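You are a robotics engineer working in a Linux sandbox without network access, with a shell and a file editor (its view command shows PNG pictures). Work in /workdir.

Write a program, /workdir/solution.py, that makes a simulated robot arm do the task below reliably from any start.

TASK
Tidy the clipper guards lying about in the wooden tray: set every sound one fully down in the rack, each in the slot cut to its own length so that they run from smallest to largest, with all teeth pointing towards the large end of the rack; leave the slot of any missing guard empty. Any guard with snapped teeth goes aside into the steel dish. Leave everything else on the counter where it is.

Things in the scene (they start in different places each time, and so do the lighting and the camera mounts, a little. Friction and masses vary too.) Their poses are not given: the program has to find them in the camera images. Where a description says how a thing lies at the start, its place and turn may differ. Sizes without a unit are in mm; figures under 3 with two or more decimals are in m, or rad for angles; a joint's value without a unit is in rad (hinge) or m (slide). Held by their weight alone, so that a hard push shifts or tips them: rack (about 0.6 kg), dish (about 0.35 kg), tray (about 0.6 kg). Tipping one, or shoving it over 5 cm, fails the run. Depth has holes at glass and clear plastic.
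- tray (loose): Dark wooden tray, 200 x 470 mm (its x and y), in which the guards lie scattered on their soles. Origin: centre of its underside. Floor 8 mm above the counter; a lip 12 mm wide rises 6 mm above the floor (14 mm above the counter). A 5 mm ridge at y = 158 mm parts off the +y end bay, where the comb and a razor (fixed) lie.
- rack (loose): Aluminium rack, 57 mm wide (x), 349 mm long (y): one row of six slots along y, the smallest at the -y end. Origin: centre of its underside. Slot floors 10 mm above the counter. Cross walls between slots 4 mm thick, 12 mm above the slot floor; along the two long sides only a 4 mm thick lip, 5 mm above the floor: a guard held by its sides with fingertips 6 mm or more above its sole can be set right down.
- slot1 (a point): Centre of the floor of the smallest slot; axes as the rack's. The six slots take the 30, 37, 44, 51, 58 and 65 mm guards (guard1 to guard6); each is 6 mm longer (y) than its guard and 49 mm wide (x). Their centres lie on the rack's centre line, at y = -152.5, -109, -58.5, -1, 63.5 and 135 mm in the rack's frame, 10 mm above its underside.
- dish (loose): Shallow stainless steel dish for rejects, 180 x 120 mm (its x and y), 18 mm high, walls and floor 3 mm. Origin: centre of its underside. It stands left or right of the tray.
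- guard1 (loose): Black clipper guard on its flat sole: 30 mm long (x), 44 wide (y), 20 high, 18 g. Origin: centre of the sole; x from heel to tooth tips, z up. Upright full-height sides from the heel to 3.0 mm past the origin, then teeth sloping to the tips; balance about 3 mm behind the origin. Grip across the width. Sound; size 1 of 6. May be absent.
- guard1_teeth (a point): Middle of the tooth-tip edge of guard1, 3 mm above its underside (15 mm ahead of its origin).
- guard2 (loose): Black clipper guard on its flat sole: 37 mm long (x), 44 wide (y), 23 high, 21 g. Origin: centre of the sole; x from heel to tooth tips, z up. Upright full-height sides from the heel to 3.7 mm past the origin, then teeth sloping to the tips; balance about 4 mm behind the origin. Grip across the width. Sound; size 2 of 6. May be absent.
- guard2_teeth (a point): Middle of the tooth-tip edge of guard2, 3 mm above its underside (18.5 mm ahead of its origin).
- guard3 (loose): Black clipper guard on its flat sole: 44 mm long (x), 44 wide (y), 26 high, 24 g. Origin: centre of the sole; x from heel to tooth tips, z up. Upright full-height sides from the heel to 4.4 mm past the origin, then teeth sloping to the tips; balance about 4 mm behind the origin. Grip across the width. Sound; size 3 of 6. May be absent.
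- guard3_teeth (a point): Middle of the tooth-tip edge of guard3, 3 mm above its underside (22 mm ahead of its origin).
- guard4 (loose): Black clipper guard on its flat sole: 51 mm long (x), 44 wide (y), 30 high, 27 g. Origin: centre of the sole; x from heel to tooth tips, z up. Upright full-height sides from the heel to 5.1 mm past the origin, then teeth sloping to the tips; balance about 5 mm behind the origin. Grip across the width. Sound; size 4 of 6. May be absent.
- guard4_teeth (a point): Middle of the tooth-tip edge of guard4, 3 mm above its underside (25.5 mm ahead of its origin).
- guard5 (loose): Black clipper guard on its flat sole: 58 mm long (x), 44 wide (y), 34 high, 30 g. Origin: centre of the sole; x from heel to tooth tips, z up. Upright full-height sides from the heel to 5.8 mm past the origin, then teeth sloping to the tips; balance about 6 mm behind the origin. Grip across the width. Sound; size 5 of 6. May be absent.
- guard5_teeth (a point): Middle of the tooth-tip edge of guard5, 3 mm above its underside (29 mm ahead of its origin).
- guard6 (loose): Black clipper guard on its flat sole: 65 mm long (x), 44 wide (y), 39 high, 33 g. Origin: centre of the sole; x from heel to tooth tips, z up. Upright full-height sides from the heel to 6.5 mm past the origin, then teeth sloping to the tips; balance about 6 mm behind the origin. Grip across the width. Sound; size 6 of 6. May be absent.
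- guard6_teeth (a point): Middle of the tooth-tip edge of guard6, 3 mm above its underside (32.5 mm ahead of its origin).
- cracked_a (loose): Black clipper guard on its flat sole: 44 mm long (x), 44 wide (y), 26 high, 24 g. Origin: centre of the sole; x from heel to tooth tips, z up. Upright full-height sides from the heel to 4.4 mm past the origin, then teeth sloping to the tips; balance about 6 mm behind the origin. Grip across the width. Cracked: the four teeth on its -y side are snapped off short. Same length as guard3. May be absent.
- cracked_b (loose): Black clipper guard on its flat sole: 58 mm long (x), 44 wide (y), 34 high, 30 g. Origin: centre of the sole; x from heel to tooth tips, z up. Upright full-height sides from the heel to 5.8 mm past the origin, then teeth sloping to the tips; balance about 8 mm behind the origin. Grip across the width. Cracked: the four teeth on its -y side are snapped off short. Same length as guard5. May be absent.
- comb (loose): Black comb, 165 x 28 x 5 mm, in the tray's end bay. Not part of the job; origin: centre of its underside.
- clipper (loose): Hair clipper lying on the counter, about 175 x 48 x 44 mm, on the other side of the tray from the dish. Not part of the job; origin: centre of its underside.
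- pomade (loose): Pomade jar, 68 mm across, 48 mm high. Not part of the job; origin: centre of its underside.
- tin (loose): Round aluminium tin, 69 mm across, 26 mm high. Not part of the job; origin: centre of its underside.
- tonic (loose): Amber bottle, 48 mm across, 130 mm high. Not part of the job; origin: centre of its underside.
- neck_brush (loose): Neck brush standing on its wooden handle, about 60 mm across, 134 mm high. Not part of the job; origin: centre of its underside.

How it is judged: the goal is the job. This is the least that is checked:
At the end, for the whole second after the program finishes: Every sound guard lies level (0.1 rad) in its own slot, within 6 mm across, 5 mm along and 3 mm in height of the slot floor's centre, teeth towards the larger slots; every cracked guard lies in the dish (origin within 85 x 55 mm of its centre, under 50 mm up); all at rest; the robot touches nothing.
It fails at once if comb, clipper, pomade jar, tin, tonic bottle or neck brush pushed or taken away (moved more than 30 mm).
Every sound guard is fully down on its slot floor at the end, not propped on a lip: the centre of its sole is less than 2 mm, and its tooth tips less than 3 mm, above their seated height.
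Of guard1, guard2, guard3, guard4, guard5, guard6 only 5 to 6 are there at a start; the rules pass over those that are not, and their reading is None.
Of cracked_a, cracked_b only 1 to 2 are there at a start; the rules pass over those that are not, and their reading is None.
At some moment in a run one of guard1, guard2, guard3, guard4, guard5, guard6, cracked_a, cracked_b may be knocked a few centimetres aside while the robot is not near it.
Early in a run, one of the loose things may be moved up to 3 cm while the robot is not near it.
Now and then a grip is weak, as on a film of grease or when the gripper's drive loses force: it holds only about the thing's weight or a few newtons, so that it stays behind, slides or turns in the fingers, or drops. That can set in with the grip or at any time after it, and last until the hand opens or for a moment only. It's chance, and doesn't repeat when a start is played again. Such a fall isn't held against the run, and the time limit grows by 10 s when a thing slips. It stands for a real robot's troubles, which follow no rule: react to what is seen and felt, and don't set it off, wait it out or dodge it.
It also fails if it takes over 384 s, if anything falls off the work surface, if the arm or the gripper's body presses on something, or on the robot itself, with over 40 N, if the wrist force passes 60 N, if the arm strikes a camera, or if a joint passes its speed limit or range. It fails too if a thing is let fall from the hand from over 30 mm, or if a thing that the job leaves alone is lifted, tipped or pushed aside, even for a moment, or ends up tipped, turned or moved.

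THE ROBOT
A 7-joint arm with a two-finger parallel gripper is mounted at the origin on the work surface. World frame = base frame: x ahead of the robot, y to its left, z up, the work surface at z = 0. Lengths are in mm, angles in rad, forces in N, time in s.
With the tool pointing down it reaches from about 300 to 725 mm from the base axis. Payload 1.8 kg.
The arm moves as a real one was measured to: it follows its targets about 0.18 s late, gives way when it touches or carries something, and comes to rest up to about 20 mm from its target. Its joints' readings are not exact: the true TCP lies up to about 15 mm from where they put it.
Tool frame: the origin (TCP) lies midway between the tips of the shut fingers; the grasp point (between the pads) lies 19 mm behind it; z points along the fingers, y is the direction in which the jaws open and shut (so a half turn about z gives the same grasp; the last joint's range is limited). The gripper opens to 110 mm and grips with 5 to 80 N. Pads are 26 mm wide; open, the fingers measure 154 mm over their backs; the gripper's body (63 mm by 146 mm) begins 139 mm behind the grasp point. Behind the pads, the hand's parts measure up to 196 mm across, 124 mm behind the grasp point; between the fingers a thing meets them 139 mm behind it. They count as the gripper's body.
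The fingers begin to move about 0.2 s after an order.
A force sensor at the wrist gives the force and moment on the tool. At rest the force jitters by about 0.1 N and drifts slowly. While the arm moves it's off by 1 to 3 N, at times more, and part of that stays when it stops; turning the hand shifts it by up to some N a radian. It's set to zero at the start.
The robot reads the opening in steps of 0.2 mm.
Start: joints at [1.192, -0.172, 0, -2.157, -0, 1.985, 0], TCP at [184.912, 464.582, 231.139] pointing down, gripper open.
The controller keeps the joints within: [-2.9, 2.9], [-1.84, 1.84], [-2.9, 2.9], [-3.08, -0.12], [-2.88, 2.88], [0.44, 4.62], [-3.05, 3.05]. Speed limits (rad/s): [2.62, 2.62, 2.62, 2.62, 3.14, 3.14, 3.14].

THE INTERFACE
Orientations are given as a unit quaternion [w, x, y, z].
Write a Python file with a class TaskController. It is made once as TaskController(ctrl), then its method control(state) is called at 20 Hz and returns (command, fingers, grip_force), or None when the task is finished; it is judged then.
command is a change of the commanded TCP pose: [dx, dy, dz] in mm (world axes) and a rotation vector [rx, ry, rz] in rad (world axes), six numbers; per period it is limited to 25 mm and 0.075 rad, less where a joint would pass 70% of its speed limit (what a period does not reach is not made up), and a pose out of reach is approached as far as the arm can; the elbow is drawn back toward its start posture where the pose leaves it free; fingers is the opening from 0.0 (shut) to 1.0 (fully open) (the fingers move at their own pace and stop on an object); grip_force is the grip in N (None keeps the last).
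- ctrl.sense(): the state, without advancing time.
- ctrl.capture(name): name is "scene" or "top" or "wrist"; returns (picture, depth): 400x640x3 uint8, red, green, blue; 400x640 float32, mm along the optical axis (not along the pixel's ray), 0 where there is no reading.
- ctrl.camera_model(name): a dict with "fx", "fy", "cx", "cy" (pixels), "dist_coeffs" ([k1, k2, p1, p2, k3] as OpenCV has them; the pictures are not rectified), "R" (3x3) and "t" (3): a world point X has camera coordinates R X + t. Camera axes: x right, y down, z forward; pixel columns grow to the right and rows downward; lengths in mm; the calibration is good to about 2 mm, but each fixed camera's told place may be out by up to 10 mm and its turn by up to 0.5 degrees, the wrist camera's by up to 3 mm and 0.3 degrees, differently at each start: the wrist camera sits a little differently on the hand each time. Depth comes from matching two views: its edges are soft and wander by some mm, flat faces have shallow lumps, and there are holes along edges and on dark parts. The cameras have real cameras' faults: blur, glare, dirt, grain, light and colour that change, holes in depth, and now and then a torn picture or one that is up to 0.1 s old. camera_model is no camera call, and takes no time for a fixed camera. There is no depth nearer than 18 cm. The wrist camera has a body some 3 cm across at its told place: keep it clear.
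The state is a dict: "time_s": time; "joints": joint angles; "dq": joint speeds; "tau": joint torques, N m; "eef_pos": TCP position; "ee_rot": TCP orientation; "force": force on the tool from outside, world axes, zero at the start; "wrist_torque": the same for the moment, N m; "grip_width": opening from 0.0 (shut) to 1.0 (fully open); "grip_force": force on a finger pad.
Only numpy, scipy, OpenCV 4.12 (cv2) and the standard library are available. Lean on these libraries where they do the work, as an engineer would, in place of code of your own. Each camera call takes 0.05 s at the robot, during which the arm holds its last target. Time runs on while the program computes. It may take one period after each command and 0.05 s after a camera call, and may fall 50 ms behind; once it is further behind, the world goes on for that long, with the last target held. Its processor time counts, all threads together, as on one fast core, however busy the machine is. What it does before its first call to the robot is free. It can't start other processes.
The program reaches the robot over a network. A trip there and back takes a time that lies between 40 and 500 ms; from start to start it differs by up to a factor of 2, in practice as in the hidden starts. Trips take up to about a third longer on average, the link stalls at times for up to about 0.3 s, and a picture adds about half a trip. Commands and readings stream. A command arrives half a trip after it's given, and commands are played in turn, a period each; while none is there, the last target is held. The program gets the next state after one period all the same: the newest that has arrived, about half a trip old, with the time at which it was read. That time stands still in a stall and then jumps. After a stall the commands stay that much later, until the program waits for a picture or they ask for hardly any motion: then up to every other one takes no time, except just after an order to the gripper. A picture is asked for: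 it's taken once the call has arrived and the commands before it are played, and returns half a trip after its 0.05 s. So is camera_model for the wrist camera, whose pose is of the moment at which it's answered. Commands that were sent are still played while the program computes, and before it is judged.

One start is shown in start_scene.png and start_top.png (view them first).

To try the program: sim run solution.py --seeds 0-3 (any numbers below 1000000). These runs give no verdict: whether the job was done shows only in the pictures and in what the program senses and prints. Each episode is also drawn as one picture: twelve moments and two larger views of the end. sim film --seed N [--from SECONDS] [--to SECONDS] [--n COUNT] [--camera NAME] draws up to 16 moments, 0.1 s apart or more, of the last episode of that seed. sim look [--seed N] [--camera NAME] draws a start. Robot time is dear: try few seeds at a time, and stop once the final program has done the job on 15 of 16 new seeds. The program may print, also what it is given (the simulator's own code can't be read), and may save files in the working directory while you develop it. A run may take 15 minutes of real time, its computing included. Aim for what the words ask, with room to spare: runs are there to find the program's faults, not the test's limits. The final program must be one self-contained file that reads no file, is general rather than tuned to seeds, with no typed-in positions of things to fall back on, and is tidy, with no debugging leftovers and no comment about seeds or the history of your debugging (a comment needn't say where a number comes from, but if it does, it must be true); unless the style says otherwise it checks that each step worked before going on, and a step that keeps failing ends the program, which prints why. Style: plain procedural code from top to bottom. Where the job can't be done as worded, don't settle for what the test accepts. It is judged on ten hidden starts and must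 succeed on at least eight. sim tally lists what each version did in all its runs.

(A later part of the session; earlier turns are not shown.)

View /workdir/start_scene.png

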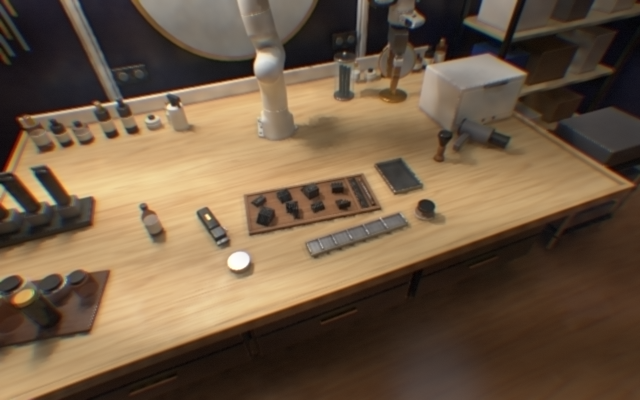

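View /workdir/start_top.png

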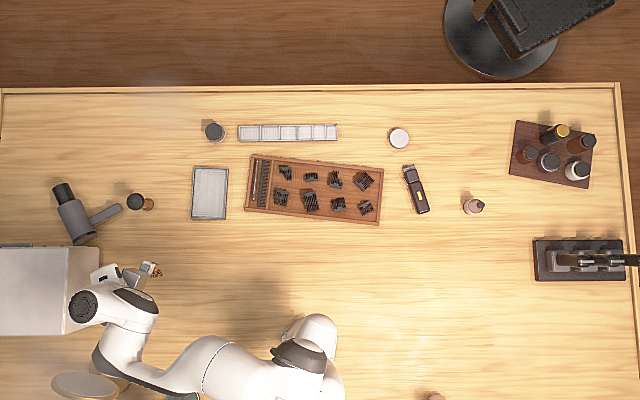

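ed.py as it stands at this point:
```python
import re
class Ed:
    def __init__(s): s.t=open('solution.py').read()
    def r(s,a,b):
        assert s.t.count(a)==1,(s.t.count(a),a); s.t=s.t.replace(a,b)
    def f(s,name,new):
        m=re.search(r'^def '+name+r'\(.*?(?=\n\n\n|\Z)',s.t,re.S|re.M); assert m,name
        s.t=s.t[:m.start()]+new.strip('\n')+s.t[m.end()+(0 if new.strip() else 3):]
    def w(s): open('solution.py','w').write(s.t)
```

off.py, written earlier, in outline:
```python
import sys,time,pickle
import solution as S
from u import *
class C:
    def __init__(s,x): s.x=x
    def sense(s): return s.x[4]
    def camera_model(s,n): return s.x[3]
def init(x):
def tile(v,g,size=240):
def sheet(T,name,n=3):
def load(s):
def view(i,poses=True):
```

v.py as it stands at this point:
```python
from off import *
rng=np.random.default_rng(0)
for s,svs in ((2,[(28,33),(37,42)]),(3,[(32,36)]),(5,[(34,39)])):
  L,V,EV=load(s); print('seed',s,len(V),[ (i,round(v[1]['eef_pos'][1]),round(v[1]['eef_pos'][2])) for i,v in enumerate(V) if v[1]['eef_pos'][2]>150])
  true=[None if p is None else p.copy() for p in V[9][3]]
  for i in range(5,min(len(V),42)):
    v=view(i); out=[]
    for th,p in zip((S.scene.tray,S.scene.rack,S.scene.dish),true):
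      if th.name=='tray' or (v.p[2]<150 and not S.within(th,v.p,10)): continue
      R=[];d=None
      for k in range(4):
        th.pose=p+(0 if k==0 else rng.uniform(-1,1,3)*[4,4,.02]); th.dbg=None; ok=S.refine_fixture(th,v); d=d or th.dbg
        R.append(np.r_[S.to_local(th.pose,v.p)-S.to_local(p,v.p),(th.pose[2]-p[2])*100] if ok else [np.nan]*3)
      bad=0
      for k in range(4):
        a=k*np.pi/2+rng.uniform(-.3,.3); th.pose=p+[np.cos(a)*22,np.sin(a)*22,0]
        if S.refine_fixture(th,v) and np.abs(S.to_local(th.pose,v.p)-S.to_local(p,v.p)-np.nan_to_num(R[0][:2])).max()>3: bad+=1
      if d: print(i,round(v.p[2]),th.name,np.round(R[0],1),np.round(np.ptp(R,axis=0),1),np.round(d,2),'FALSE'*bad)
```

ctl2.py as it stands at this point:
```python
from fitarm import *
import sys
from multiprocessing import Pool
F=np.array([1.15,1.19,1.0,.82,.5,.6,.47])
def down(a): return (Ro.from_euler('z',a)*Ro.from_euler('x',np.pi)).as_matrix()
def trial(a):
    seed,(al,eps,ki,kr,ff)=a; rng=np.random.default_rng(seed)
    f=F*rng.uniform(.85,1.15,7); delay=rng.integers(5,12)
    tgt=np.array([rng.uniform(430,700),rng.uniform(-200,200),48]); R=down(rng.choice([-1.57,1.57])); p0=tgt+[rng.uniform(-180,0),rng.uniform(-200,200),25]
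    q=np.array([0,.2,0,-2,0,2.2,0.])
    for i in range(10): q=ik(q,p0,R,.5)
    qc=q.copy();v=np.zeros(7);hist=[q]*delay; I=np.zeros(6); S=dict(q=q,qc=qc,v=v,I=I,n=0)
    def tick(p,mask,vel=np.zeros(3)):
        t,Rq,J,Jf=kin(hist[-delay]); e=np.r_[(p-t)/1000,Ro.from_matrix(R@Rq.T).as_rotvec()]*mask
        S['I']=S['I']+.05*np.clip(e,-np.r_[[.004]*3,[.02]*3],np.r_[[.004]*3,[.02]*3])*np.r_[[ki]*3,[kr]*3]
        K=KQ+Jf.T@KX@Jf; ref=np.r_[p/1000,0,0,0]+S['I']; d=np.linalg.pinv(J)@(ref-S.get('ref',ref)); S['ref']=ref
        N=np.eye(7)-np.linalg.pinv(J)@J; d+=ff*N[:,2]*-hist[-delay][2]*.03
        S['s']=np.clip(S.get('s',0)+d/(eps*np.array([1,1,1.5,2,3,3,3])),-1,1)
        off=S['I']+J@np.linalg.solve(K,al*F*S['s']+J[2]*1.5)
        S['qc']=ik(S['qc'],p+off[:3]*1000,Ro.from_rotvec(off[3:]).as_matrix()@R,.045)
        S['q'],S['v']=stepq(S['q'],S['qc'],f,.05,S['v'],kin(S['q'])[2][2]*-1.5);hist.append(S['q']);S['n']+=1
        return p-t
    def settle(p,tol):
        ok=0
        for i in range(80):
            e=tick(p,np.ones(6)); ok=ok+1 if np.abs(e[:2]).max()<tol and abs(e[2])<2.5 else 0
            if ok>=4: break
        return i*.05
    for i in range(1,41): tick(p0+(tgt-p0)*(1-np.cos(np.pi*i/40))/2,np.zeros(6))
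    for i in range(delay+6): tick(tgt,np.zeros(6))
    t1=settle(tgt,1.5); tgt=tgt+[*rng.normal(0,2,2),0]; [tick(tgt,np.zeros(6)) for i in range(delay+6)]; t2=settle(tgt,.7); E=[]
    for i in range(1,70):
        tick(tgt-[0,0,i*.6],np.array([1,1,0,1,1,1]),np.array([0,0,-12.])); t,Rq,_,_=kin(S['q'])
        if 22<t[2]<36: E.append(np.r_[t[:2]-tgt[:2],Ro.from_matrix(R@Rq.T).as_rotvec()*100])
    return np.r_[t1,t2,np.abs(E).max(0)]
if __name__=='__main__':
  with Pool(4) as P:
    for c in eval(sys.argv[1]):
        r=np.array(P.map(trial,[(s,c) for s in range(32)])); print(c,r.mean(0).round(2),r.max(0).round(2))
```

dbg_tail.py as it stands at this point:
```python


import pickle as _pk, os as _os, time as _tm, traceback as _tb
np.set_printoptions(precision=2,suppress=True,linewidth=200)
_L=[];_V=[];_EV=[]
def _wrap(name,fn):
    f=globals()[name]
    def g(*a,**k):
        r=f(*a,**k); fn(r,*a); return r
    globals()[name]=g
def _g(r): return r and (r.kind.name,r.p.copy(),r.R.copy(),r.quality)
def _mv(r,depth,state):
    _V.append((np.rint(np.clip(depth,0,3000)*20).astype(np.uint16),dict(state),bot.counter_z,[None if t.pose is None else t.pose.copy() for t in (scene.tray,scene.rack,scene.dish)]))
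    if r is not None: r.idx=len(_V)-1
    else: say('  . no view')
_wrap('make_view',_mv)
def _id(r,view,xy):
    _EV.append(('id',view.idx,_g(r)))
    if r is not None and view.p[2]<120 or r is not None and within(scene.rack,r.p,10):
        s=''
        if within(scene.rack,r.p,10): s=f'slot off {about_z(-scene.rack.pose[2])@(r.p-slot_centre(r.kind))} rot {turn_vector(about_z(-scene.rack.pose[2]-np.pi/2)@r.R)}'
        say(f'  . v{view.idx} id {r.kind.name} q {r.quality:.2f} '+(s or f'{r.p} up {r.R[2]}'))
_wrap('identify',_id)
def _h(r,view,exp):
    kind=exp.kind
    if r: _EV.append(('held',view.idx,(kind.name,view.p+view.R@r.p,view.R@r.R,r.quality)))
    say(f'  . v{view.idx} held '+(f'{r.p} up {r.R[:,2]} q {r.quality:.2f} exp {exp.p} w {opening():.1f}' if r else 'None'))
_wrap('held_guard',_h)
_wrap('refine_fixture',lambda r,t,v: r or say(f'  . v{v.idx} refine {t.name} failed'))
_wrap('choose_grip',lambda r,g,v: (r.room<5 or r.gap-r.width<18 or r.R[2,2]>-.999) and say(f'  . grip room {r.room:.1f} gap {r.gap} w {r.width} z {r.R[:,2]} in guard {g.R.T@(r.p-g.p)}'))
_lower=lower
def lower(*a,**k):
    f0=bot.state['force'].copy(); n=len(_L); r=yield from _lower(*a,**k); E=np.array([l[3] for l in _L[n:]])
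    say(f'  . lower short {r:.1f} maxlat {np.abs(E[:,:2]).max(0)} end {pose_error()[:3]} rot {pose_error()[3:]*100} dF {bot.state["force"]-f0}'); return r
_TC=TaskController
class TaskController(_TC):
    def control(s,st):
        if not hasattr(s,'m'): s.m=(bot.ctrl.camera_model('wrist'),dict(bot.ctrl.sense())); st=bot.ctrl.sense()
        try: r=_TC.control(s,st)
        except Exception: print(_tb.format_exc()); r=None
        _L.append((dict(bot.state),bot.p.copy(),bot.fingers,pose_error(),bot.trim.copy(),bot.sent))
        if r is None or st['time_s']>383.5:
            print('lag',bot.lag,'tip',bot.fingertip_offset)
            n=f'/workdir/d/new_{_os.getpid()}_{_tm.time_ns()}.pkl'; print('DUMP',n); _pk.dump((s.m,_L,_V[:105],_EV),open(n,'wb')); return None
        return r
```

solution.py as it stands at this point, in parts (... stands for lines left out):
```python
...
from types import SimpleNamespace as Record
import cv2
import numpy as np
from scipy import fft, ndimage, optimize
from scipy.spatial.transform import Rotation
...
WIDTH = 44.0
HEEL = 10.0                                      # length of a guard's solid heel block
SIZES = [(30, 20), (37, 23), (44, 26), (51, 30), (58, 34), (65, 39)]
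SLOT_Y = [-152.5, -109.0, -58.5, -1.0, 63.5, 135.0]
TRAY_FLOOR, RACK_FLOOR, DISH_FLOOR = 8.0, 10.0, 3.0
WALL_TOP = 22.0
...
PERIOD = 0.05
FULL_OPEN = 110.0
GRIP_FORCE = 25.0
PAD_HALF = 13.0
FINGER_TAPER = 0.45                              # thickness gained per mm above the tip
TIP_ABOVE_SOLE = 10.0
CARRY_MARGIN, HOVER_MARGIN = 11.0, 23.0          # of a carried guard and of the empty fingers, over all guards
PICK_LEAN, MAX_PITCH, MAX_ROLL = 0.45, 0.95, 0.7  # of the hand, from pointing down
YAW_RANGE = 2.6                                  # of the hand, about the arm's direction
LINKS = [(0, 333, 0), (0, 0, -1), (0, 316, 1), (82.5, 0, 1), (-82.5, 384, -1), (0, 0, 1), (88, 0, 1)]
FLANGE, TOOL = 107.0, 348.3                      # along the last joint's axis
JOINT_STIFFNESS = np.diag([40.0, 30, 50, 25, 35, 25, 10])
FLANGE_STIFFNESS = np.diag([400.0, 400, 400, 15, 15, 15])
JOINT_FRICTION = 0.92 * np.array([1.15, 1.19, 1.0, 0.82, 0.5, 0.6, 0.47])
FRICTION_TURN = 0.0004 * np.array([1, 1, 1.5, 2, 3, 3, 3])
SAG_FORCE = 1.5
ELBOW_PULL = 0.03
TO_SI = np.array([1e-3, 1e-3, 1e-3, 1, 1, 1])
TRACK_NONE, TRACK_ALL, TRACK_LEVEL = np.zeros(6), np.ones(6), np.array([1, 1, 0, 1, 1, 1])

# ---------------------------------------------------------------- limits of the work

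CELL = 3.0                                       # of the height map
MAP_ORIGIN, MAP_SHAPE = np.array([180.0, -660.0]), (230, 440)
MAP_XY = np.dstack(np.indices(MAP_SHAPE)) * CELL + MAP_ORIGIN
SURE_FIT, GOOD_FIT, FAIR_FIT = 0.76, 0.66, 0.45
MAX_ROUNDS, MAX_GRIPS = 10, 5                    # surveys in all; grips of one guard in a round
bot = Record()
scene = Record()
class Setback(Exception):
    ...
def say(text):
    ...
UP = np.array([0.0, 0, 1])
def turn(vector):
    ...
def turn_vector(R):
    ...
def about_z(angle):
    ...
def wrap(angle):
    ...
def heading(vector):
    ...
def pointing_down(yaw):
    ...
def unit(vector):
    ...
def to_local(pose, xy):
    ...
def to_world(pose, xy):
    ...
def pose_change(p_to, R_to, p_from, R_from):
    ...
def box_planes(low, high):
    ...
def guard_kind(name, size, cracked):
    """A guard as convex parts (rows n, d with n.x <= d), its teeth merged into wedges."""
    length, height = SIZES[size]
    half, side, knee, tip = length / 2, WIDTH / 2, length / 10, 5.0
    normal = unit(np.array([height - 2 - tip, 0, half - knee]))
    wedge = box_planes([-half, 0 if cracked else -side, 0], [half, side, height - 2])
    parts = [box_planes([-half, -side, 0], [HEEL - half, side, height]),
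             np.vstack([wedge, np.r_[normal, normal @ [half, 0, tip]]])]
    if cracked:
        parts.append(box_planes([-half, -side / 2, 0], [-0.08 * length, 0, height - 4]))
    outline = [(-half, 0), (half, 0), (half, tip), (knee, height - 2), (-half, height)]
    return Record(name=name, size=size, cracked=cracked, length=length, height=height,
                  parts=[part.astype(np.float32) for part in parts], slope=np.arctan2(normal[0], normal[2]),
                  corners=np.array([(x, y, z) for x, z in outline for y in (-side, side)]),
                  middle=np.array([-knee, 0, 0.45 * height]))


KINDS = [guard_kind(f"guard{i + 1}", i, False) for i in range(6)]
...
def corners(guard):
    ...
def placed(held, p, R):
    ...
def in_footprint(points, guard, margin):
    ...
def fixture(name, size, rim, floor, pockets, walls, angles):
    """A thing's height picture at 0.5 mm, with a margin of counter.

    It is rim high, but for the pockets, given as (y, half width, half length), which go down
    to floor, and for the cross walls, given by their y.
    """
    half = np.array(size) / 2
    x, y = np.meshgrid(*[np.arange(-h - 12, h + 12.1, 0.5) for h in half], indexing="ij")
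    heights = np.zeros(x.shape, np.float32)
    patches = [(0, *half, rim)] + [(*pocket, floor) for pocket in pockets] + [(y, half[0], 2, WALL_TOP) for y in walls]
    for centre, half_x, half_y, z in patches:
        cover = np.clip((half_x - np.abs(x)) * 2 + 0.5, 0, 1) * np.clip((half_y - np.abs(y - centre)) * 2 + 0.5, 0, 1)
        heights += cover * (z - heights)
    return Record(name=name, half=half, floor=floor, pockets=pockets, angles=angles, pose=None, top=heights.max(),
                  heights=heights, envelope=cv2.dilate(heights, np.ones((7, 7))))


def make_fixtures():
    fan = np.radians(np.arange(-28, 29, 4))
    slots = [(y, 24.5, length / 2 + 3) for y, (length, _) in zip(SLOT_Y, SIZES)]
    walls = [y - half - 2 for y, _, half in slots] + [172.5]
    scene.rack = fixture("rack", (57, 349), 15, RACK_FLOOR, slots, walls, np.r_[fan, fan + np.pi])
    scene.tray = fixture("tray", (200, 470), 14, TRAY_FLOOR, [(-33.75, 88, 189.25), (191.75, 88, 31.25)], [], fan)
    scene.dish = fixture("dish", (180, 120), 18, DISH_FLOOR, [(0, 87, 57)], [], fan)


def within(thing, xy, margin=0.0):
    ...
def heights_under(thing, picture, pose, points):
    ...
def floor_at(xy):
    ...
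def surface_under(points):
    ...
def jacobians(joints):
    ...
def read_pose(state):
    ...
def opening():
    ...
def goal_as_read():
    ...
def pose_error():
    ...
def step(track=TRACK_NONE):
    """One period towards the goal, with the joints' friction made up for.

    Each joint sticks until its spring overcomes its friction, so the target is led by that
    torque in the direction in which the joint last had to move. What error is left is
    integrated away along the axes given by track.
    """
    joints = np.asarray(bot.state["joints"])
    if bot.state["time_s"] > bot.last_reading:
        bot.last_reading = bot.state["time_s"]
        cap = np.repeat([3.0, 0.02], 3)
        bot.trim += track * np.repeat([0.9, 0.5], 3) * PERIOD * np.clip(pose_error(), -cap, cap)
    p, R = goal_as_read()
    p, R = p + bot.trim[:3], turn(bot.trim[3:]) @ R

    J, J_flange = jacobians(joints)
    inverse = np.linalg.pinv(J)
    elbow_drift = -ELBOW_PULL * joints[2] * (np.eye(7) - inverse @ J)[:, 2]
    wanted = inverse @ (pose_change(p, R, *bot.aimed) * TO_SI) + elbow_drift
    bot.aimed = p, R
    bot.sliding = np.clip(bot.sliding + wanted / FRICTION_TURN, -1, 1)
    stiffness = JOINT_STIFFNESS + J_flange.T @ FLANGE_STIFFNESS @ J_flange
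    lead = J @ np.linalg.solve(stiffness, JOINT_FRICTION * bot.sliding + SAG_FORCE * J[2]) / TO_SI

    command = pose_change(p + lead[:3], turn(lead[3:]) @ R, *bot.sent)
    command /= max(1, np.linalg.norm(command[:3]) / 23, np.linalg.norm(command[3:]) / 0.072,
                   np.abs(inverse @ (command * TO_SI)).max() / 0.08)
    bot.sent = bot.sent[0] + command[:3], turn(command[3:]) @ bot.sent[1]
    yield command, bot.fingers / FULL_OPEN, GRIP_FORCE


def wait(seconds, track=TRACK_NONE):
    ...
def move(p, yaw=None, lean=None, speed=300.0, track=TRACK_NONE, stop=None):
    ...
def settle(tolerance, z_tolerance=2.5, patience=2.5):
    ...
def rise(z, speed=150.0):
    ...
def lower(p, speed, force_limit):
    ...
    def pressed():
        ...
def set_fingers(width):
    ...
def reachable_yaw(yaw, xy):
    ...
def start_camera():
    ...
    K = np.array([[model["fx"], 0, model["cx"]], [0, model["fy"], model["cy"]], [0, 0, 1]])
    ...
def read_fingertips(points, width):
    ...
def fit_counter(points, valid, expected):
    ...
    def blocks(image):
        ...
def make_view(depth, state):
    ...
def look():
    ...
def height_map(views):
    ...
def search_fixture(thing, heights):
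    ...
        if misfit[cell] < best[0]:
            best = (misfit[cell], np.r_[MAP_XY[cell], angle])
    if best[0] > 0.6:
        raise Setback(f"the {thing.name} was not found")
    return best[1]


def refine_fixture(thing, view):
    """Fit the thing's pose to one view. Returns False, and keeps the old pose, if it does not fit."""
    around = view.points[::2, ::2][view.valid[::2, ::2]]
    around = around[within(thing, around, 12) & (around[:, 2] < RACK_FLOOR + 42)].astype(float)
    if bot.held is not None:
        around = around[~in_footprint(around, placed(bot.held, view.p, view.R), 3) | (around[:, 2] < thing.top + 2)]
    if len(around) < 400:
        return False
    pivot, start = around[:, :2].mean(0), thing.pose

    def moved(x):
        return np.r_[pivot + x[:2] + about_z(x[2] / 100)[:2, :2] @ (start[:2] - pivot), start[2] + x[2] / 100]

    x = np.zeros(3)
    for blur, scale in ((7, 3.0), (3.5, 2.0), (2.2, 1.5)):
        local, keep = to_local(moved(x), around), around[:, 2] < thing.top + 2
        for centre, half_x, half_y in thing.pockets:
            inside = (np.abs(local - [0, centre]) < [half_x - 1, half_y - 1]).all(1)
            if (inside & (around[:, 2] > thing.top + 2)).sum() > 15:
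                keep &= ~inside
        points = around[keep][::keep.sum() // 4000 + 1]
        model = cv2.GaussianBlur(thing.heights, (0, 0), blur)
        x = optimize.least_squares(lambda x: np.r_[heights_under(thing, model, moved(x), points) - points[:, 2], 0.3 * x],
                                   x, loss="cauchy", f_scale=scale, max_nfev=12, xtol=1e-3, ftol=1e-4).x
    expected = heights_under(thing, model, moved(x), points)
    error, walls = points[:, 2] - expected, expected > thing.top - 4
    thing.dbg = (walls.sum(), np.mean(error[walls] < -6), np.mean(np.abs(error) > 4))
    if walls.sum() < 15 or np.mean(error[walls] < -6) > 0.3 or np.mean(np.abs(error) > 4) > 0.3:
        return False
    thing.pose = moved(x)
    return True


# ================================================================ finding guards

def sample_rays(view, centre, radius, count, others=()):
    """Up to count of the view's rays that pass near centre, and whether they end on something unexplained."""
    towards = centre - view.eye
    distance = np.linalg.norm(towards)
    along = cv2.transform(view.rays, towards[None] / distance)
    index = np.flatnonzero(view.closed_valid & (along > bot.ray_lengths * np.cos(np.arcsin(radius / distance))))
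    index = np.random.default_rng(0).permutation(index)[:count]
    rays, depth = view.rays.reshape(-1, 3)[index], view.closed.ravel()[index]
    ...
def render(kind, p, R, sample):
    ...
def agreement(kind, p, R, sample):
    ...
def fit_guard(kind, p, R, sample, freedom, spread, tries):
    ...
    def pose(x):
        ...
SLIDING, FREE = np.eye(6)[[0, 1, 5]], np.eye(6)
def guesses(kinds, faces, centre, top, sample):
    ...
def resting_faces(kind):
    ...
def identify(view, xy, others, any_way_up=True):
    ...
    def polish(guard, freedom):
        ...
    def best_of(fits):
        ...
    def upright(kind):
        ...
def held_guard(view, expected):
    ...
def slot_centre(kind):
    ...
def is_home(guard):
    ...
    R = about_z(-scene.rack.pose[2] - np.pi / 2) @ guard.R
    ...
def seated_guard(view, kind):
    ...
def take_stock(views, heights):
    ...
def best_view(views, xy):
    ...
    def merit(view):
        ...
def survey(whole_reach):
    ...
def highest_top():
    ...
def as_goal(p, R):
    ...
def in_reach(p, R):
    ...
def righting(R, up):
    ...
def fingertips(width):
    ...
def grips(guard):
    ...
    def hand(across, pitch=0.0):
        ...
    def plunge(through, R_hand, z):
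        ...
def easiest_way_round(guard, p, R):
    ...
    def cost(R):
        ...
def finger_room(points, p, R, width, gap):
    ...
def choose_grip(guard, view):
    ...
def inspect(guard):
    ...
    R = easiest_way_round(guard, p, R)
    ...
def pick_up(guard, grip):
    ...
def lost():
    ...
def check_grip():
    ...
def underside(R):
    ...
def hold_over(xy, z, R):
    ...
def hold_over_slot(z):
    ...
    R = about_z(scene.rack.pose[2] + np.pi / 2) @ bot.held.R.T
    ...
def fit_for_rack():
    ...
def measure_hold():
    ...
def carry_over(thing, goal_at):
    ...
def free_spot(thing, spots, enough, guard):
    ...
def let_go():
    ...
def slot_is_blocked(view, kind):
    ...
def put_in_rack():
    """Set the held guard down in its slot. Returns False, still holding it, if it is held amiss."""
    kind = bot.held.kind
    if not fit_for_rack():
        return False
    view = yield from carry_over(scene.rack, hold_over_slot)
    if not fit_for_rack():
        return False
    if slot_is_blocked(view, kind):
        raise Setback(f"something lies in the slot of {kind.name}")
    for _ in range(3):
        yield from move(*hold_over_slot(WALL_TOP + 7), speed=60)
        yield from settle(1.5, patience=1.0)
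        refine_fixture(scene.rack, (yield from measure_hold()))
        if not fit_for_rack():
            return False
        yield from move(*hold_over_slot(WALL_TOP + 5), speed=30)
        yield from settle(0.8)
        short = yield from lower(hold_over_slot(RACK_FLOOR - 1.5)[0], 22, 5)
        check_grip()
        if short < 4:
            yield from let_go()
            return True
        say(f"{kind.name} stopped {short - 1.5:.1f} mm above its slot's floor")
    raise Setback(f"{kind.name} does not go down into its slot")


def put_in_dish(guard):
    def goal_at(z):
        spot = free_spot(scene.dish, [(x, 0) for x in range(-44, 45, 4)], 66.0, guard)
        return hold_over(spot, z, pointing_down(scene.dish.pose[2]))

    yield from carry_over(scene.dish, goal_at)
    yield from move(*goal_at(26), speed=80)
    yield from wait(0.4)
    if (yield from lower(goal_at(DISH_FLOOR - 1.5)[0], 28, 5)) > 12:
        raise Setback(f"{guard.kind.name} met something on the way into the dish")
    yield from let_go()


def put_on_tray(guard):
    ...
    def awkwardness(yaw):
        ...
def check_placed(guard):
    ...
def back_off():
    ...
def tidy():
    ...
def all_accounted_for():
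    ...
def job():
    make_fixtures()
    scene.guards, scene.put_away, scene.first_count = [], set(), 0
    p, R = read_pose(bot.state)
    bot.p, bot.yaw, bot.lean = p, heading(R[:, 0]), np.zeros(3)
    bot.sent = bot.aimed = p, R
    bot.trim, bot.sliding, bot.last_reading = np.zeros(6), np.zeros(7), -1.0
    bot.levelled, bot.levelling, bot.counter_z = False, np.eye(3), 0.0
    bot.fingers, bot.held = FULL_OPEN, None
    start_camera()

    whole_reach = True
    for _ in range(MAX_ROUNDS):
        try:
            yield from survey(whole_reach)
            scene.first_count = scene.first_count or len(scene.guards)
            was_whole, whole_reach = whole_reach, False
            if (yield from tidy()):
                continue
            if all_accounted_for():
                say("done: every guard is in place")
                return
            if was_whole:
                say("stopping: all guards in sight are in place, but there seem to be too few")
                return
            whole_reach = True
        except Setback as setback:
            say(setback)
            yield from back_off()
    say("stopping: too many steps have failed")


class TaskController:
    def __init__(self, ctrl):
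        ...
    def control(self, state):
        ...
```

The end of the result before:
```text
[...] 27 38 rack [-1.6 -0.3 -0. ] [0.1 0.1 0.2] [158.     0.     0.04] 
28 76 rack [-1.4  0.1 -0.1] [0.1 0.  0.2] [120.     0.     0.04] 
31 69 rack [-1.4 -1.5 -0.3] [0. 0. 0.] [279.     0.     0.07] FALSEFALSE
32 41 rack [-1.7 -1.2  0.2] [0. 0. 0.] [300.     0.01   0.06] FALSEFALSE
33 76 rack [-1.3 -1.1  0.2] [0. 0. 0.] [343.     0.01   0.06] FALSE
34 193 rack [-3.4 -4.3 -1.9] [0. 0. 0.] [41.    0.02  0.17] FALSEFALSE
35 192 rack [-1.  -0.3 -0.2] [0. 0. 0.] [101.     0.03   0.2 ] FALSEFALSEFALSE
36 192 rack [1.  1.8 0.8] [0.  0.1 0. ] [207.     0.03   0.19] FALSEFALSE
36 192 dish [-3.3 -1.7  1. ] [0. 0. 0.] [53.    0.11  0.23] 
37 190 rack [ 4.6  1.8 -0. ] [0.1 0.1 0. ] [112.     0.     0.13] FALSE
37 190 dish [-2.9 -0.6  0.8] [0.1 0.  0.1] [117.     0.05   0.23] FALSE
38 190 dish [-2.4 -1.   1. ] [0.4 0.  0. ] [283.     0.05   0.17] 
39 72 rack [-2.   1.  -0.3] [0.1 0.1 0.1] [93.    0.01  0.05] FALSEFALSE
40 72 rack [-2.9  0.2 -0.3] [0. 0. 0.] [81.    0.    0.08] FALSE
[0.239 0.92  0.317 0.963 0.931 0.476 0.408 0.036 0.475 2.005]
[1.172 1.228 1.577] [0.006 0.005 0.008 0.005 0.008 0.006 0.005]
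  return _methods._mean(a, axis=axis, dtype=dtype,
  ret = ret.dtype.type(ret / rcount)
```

```bash
cd /workdir; export OMP_NUM_THREADS=1 OPENBLAS_NUM_THREADS=1; python3 - <<'E'
from ed import Ed
e=Ed()
e.r("""                  heights=heights, envelope=cv2.dilate(heights, np.ones((7, 7))))""","""                  heights=heights, filled=heights.copy(), envelope=cv2.dilate(heights, np.ones((7, 7))), x=x, y=y)""")
e.r("""    scene.tray = fixture(""","""    for centre, (length, height) in zip(SLOT_Y, SIZES):
        along = scene.rack.y - centre
        inside = (np.abs(scene.rack.x) < WIDTH / 2) & (np.abs(along) < length / 2)
        scene.rack.filled[inside] += np.interp(along[inside], [-length / 2, length / 10, length / 2], [height, height - 2, TOOTH_TIP])
    scene.tray = fixture(""")
e.r("half, side, knee, tip = length / 2, WIDTH / 2, length / 10, 5.0","half, side, knee, tip = length / 2, WIDTH / 2, length / 10, TOOTH_TIP")
e.r("SIZES = [","TOOTH_TIP = 5.0                                  # height of the teeth at their tips\nSIZES = [")
e.r('''def refine_fixture(''','''def best_shift(thing, points):
    """The shift, of up to a few cm, that best lays the thing under the points, with or without guards in it."""
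    points = points[::len(points) // 1500 + 1]
    shifts = (np.dstack(np.indices((29, 29))).reshape(-1, 2) - 14) * 2.5
    index = np.rint((to_local(thing.pose, points) + thing.half + 12) * 2).astype(int) - (shifts * 2).astype(int)[:, None]
    row, column = [np.clip(index[..., i], 0, thing.heights.shape[i] - 1) for i in (0, 1)]
    errors = [np.abs(cv2.GaussianBlur(picture, (0, 0), 2.2)[row, column] - points[:, 2].astype(np.float32))
              for picture in (thing.heights, thing.filled)]
    cost = np.minimum(np.minimum(*errors), 7).mean(1) * (1 + np.linalg.norm(shifts, axis=1) / 400)
    return about_z(thing.pose[2])[:2, :2] @ shifts[cost.argmin()]


def refine_fixture(''')
e.f("refine_fixture",'''
def refine_fixture(thing, view):
    """Fit the thing's pose to one view. Returns False, and keeps the old pose, if it does not fit."""
    around = view.points[::2, ::2][view.valid[::2, ::2]]
    around = around[within(thing, around, 40) & (np.abs(around[:, 2] - 23) < 29)].astype(float)
    if bot.held is not None:
        held = placed(bot.held, view.p, view.R)
        around = around[~in_footprint(around, held, 4) | (around[:, 2] < corners(held)[:, 2].min() - 3)]
    if within(thing, around).sum() < 300:
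        return False
    start = thing.pose + np.r_[best_shift(thing, around), 0]
    around = around[(np.abs(to_local(start, around)) < thing.half + 10).all(1)]
    if (around[:, 2] < thing.top).sum() < 200:
        return False
    pivot = around[:, :2].mean(0)

    def moved(x):
        return np.r_[pivot + x[:2] + about_z(x[2] / 100)[:2, :2] @ (start[:2] - pivot), start[2] + x[2] / 100]

    x = np.zeros(3)
    for blur, scale in ((4.5, 2.5), (2.2, 1.5)):
        local, keep = to_local(moved(x), around), around[:, 2] < thing.top + 2
        for centre, half_x, half_y in thing.pockets:
            inside = (np.abs(local - [0, centre]) < [half_x - 1, half_y - 1]).all(1)
            if (inside & (around[:, 2] > thing.top + 2)).sum() > 15:
                keep &= ~inside
        points = around[keep][::keep.sum() // 4000 + 1]
        model = cv2.GaussianBlur(thing.heights, (0, 0), blur)
        x = optimize.least_squares(lambda x: np.r_[heights_under(thing, model, moved(x), points) - points[:, 2], 0.3 * x],
                                   x, loss="cauchy", f_scale=scale, max_nfev=12, xtol=1e-3, ftol=1e-4).x
    expected = heights_under(thing, model, moved(x), points)
    wall_errors = (points[:, 2] - expected)[expected > thing.top - 4]
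    thing.dbg=(len(wall_errors),np.mean(np.abs(wall_errors) > 6))
    if len(wall_errors) < 15 or np.mean(np.abs(wall_errors) > 6) > 0.35:
        return False
    thing.pose = moved(x)
    return True
''')
e.w()
s=open('ctl2.py').read()
s=s.replace("d+=ff*N[:,2]*-hist[-delay][2]*.03","S.setdefault('el',q[2]); d+=N[:,2]*-(hist[-delay][2]*.03 if ff==1 else S['el']*ff); S['el']+=d[2]")
s=s.replace("t1=settle(tgt,1.5);","t1=settle(tgt,1.5); [tick(tgt,np.zeros(6)) for i in range(60)];").replace("f=F*rng.uniform(.85,1.15,7)","f=F*rng.uniform(.85,1.2,7)")
open('ctl3.py','w').write(s)
E
python3 v.py 2>&1 | awk '/seed/{print $1,$2;next} /FALSE|nan/{print;next}{n++}END{print n,"clean"}'; python3 ctl3.py "[(.92,.0004,.9,.5,1),(.92,.0004,.9,.5,.045),(.92,.0004,.9,.5,.03),(.92,.0004,1.2,.5,1),(.92,.0004,1.2,.5,.045),(1,.0004,.9,.5,.045)]"
```

```text
seed 2
10 70 dish [-3.8 -0.9  2.2] [0.8 0.4 0.5] [74.    0.04] FALSE
30 190 dish [-2.9 -1.   1.2] [0. 0. 0.] [75.    0.13] FALSE
39 189 dish [-2.1 -0.8  1.8] [0.1 0.  0. ] [61.    0.13] FALSE
seed 3
6 70 dish [-0.  -0.7 -0.1] [4.2 0.2 0.3] [225.   0.] FALSEFALSEFALSE
33 192 dish [nan nan nan] [nan nan nan] [1. 1.] 
36 192 dish [nan nan nan] [nan nan nan] [1. 1.] 
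seed 5
11 70 dish [-2.8 -1.7  1.4] [0.4 0.2 0.2] [73.    0.03] FALSE
94 clean
(0.92, 0.0004, 0.9, 0.5, 1) [0.5  0.84 0.54 0.32 0.1  0.14 0.14] [2.55 3.95 1.52 1.08 0.27 0.47 0.37]
(0.92, 0.0004, 0.9, 0.5, 0.045) [0.59 0.79 0.5  0.29 0.08 0.15 0.14] [1.5  1.95 1.5  1.05 0.26 0.56 0.34]
(0.92, 0.0004, 0.9, 0.5, 0.03) [0.53 1.01 0.51 0.26 0.07 0.15 0.14] [1.15 2.65 1.64 1.04 0.19 0.52 0.51]
(0.92, 0.0004, 1.2, 0.5, 1) [0.44 0.82 0.51 0.27 0.1  0.14 0.14] [1.5  3.95 1.31 0.84 0.25 0.48 0.38]
(0.92, 0.0004, 1.2, 0.5, 0.045) [0.54 0.74 0.49 0.5  0.09 0.14 0.17] [1.2  1.9  1.34 1.75 0.2  0.51 0.66]
(1, 0.0004, 0.9, 0.5, 0.045) [0.59 0.91 0.43 0.46 0.1  0.09 0.21] [1.55 2.9  1.33 1.55 0.29 0.39 0.59]
```

```bash
cd /workdir; export OMP_NUM_THREADS=1 OPENBLAS_NUM_THREADS=1; python3 - <<'E'
from ed import Ed
e=Ed()
e.r("    thing.dbg=(len(wall_errors),np.mean(np.abs(wall_errors) > 6))\n","")
e.r("ELBOW_PULL = 0.03","ELBOW_PULL = 0.045                               # per period, on the third joint's target")
e.r("-ELBOW_PULL * joints[2] *","-ELBOW_PULL * bot.elbow *")
e.r("    bot.aimed = p, R\n    bot.sliding","    bot.aimed, bot.elbow = (p, R), bot.elbow + wanted[2]\n    bot.sliding")
e.r("    bot.sent = bot.aimed = p, R\n","    bot.sent = bot.aimed = p, R\n    bot.elbow = bot.state[\"joints\"][2]\n")
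e.r("np.repeat([0.9, 0.5], 3)","np.repeat([1.0, 0.5], 3)")
e.r("yield from settle(0.8)","yield from settle(0.8, patience=4.0)")
e.r("""    def goal_at(z):
        spot = free_spot(scene.dish, [(x, 0) for x in range(-44, 45, 4)], 66.0, guard)
        return hold_over(spot, z, pointing_down(scene.dish.pose[2]))
""",'''    """Set the held guard down in the dish, with the hand turned so that both ends of the dish are in view."""
    def goal_at(z):
        spot = free_spot(scene.dish, [(x, 0) for x in range(-40, 41, 4)], 70.0, guard)
        return hold_over(spot, z, pointing_down(scene.dish.pose[2] + across))

    across = min((np.pi / 2, -np.pi / 2), key=lambda yaw: abs(yaw - bot.yaw)
                 + 100 * (abs(scene.dish.pose[2] + yaw - heading(scene.dish.pose)) > YAW_RANGE))''')
e.w()
t=open('dbg_tail.py').read()
t=t.replace("def _id(r,view,xy):","def _id(r,view,xy,*a):").replace("_wrap('identify',_id)","_wrap('identify',_id)\n_wrap('seated_guard',lambda r,v,k: _id(r,v,0) if v.p[2]<120 else 0)")
t=t.replace("st['time_s']>383.5","st['time_s']>380")
open('dbg_tail.py','w').write(t)
E
cat > v.py <<'E'
from off import *
for s,svs in ((2,[(0,5),(28,33),(37,42),(43,48),(50,55)]),(3,[(0,5),(31,35),(35,39)]),(5,[(0,5),(34,39)])):
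  L,V,EV=load(s)
  for a,b in svs:
    vs=[view(i) for i in range(a,b)]; t=time.time(); H=S.height_map(vs)
    for th in (S.scene.tray,S.scene.rack,S.scene.dish):
        if th.pose is not None:
            try: p=S.search_fixture(th,H)-th.pose
            except Exception as x: p=x
            print('   search',th.name,p,end='')
        if th.pose is None or not S.refine_fixture(th,S.best_view(vs,th.pose)):
            th.pose=S.search_fixture(th,H); S.refine_fixture(th,S.best_view(vs,th.pose))
    G=S.take_stock(vs,H); print('\n',s,a,[(g.kind.name,round(float(g.quality),2),bool(g.home)) for g in G],round(time.time()-t,1))
L,V,EV=load(2)
for i in (27,42,48,55,56,58,64,65,66):
    v=view(i); S.refine_fixture(S.scene.rack,v); g=S.seated_guard(v,S.KINDS[0]); t=time.time(); h=S.identify(v,S.slot_centre(S.KINDS[0]),[]);print(i,g and round(g.quality,2),h and (h.kind.name,round(h.quality,2),S.is_home(h)),time.time()-t)
E
python3 v.py
```

```text

 2 0 [('guard5', 0.59, False), ('guard1', 0.82, False), ('guard4', 0.73, False), ('guard3', 0.71, False), ('cracked_a', 0.71, False), ('guard2', 0.79, False)] 4.8
   search tray [0.246 3.1   0.   ]   search rack [4.22  1.359 0.   ]   search dish [ 2.284 -1.882  0.   ]
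 2 28 [('guard1', 0.92, True), ('guard2', 0.91, True), ('guard3', 0.93, True), ('guard4', 0.93, True), ('guard5', 0.92, True), ('cracked_a', 0.7, True)] 1.9
   search tray [-0.672  2.023  0.   ]   search rack [ 3.32  11.429  0.   ]   search dish [ 3.031 -2.135  0.   ]
 2 37 [('guard1', 0.94, True), ('guard2', 0.93, True), ('guard3', 0.95, True), ('guard4', 0.93, True), ('guard5', 0.93, True), ('cracked_a', 0.7, True)] 1.7
   search tray [-0.598  1.911  0.   ]   search rack [5.007 0.948 0.   ]   search dish [ 3.072 -1.67   0.   ]
 2 43 [('guard1', 0.92, True), ('guard2', 0.93, True), ('guard3', 0.93, True), ('guard4', 0.94, True), ('guard5', 0.93, True), ('cracked_a', 0.67, True)] 1.8
   search tray [-0.623  2.288  0.   ]   search rack [-1.347 -3.111  0.   ]   search dish [-0.034 -1.946  0.   ]
 2 50 [('guard1', 0.91, True), ('guard2', 0.93, True), ('guard3', 0.91, True), ('guard4', 0.94, True), ('guard5', 0.94, True), ('cracked_a', 0.8, True)] 1.8

 3 0 [('guard1', 0.84, False), ('cracked_a', 0.59, False), ('guard6', 0.45, False), ('guard5', 0.81, False), ('guard4', 0.45, False), ('guard3', 0.81, False), ('cracked_b', 0.33, False)] 3.4
   search tray [-1.184  2.304  0.   ]   search rack [ 2.885 -1.046 -0.052]   search dish [-0.691 -2.118  0.   ]
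 3 31 [('guard1', 0.88, True), ('guard3', 0.94, True), ('guard4', 0.95, True), ('guard5', 0.93, True), ('guard6', 0.91, True), ('cracked_b', 0.49, True), ('cracked_a', 0.72, True)] 2.3
   search tray [-0.754  0.496  0.   ]   search rack [3. 0. 0.]   search dish [-0.691 -2.118  0.   ]
 3 35 [('guard1', 0.91, True), ('guard3', 0.94, True), ('guard4', 0.93, True), ('guard5', 0.92, True), ('guard6', 0.9, True), ('cracked_b', 0.55, True), ('cracked_a', 0.74, True)] 2.0

 5 0 [('guard5', 0.84, False), ('guard6', 0.77, False), ('guard2', 0.73, False), ('guard3', 0.76, False), ('guard1', 0.85, False), ('guard4', 0.85, False), ('cracked_a', 0.63, False)] 2.8
   search tray [-1.096  3.619  0.   ]   search rack [ 0.276 -2.716 -0.052]   search dish [-1.654 -3.034  0.   ]
 5 34 [('guard1', 0.92, True), ('guard2', 0.89, True), ('guard3', 0.91, True), ('guard4', 0.94, True), ('guard5', 0.92, True), ('guard6', 0.91, True), ('cracked_a', 0.76, True)] 1.7
27 0.91 ('guard1', np.float64(0.9), True) 0.679375171661377
42 0.9 ('guard1', np.float64(0.89), True) 0.12136483192443848
48 0.89 ('guard1', np.float64(0.88), True) 0.12953996658325195
55 0.88 ('guard1', np.float64(0.88), True) 0.13178682327270508
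56 0.91 ('guard1', np.float64(0.92), True) 0.14742684364318848
58 0.9 ('guard1', np.float64(0.89), True) 0.1340198516845703
64 0.91 ('guard1', np.float64(0.91), True) 0.17659330368041992
65 0.9 ('guard1', np.float64(0.9), True) 0.6123027801513672
66 0.89 ('guard1', np.float64(0.88), True) 0.6310813426971436
```

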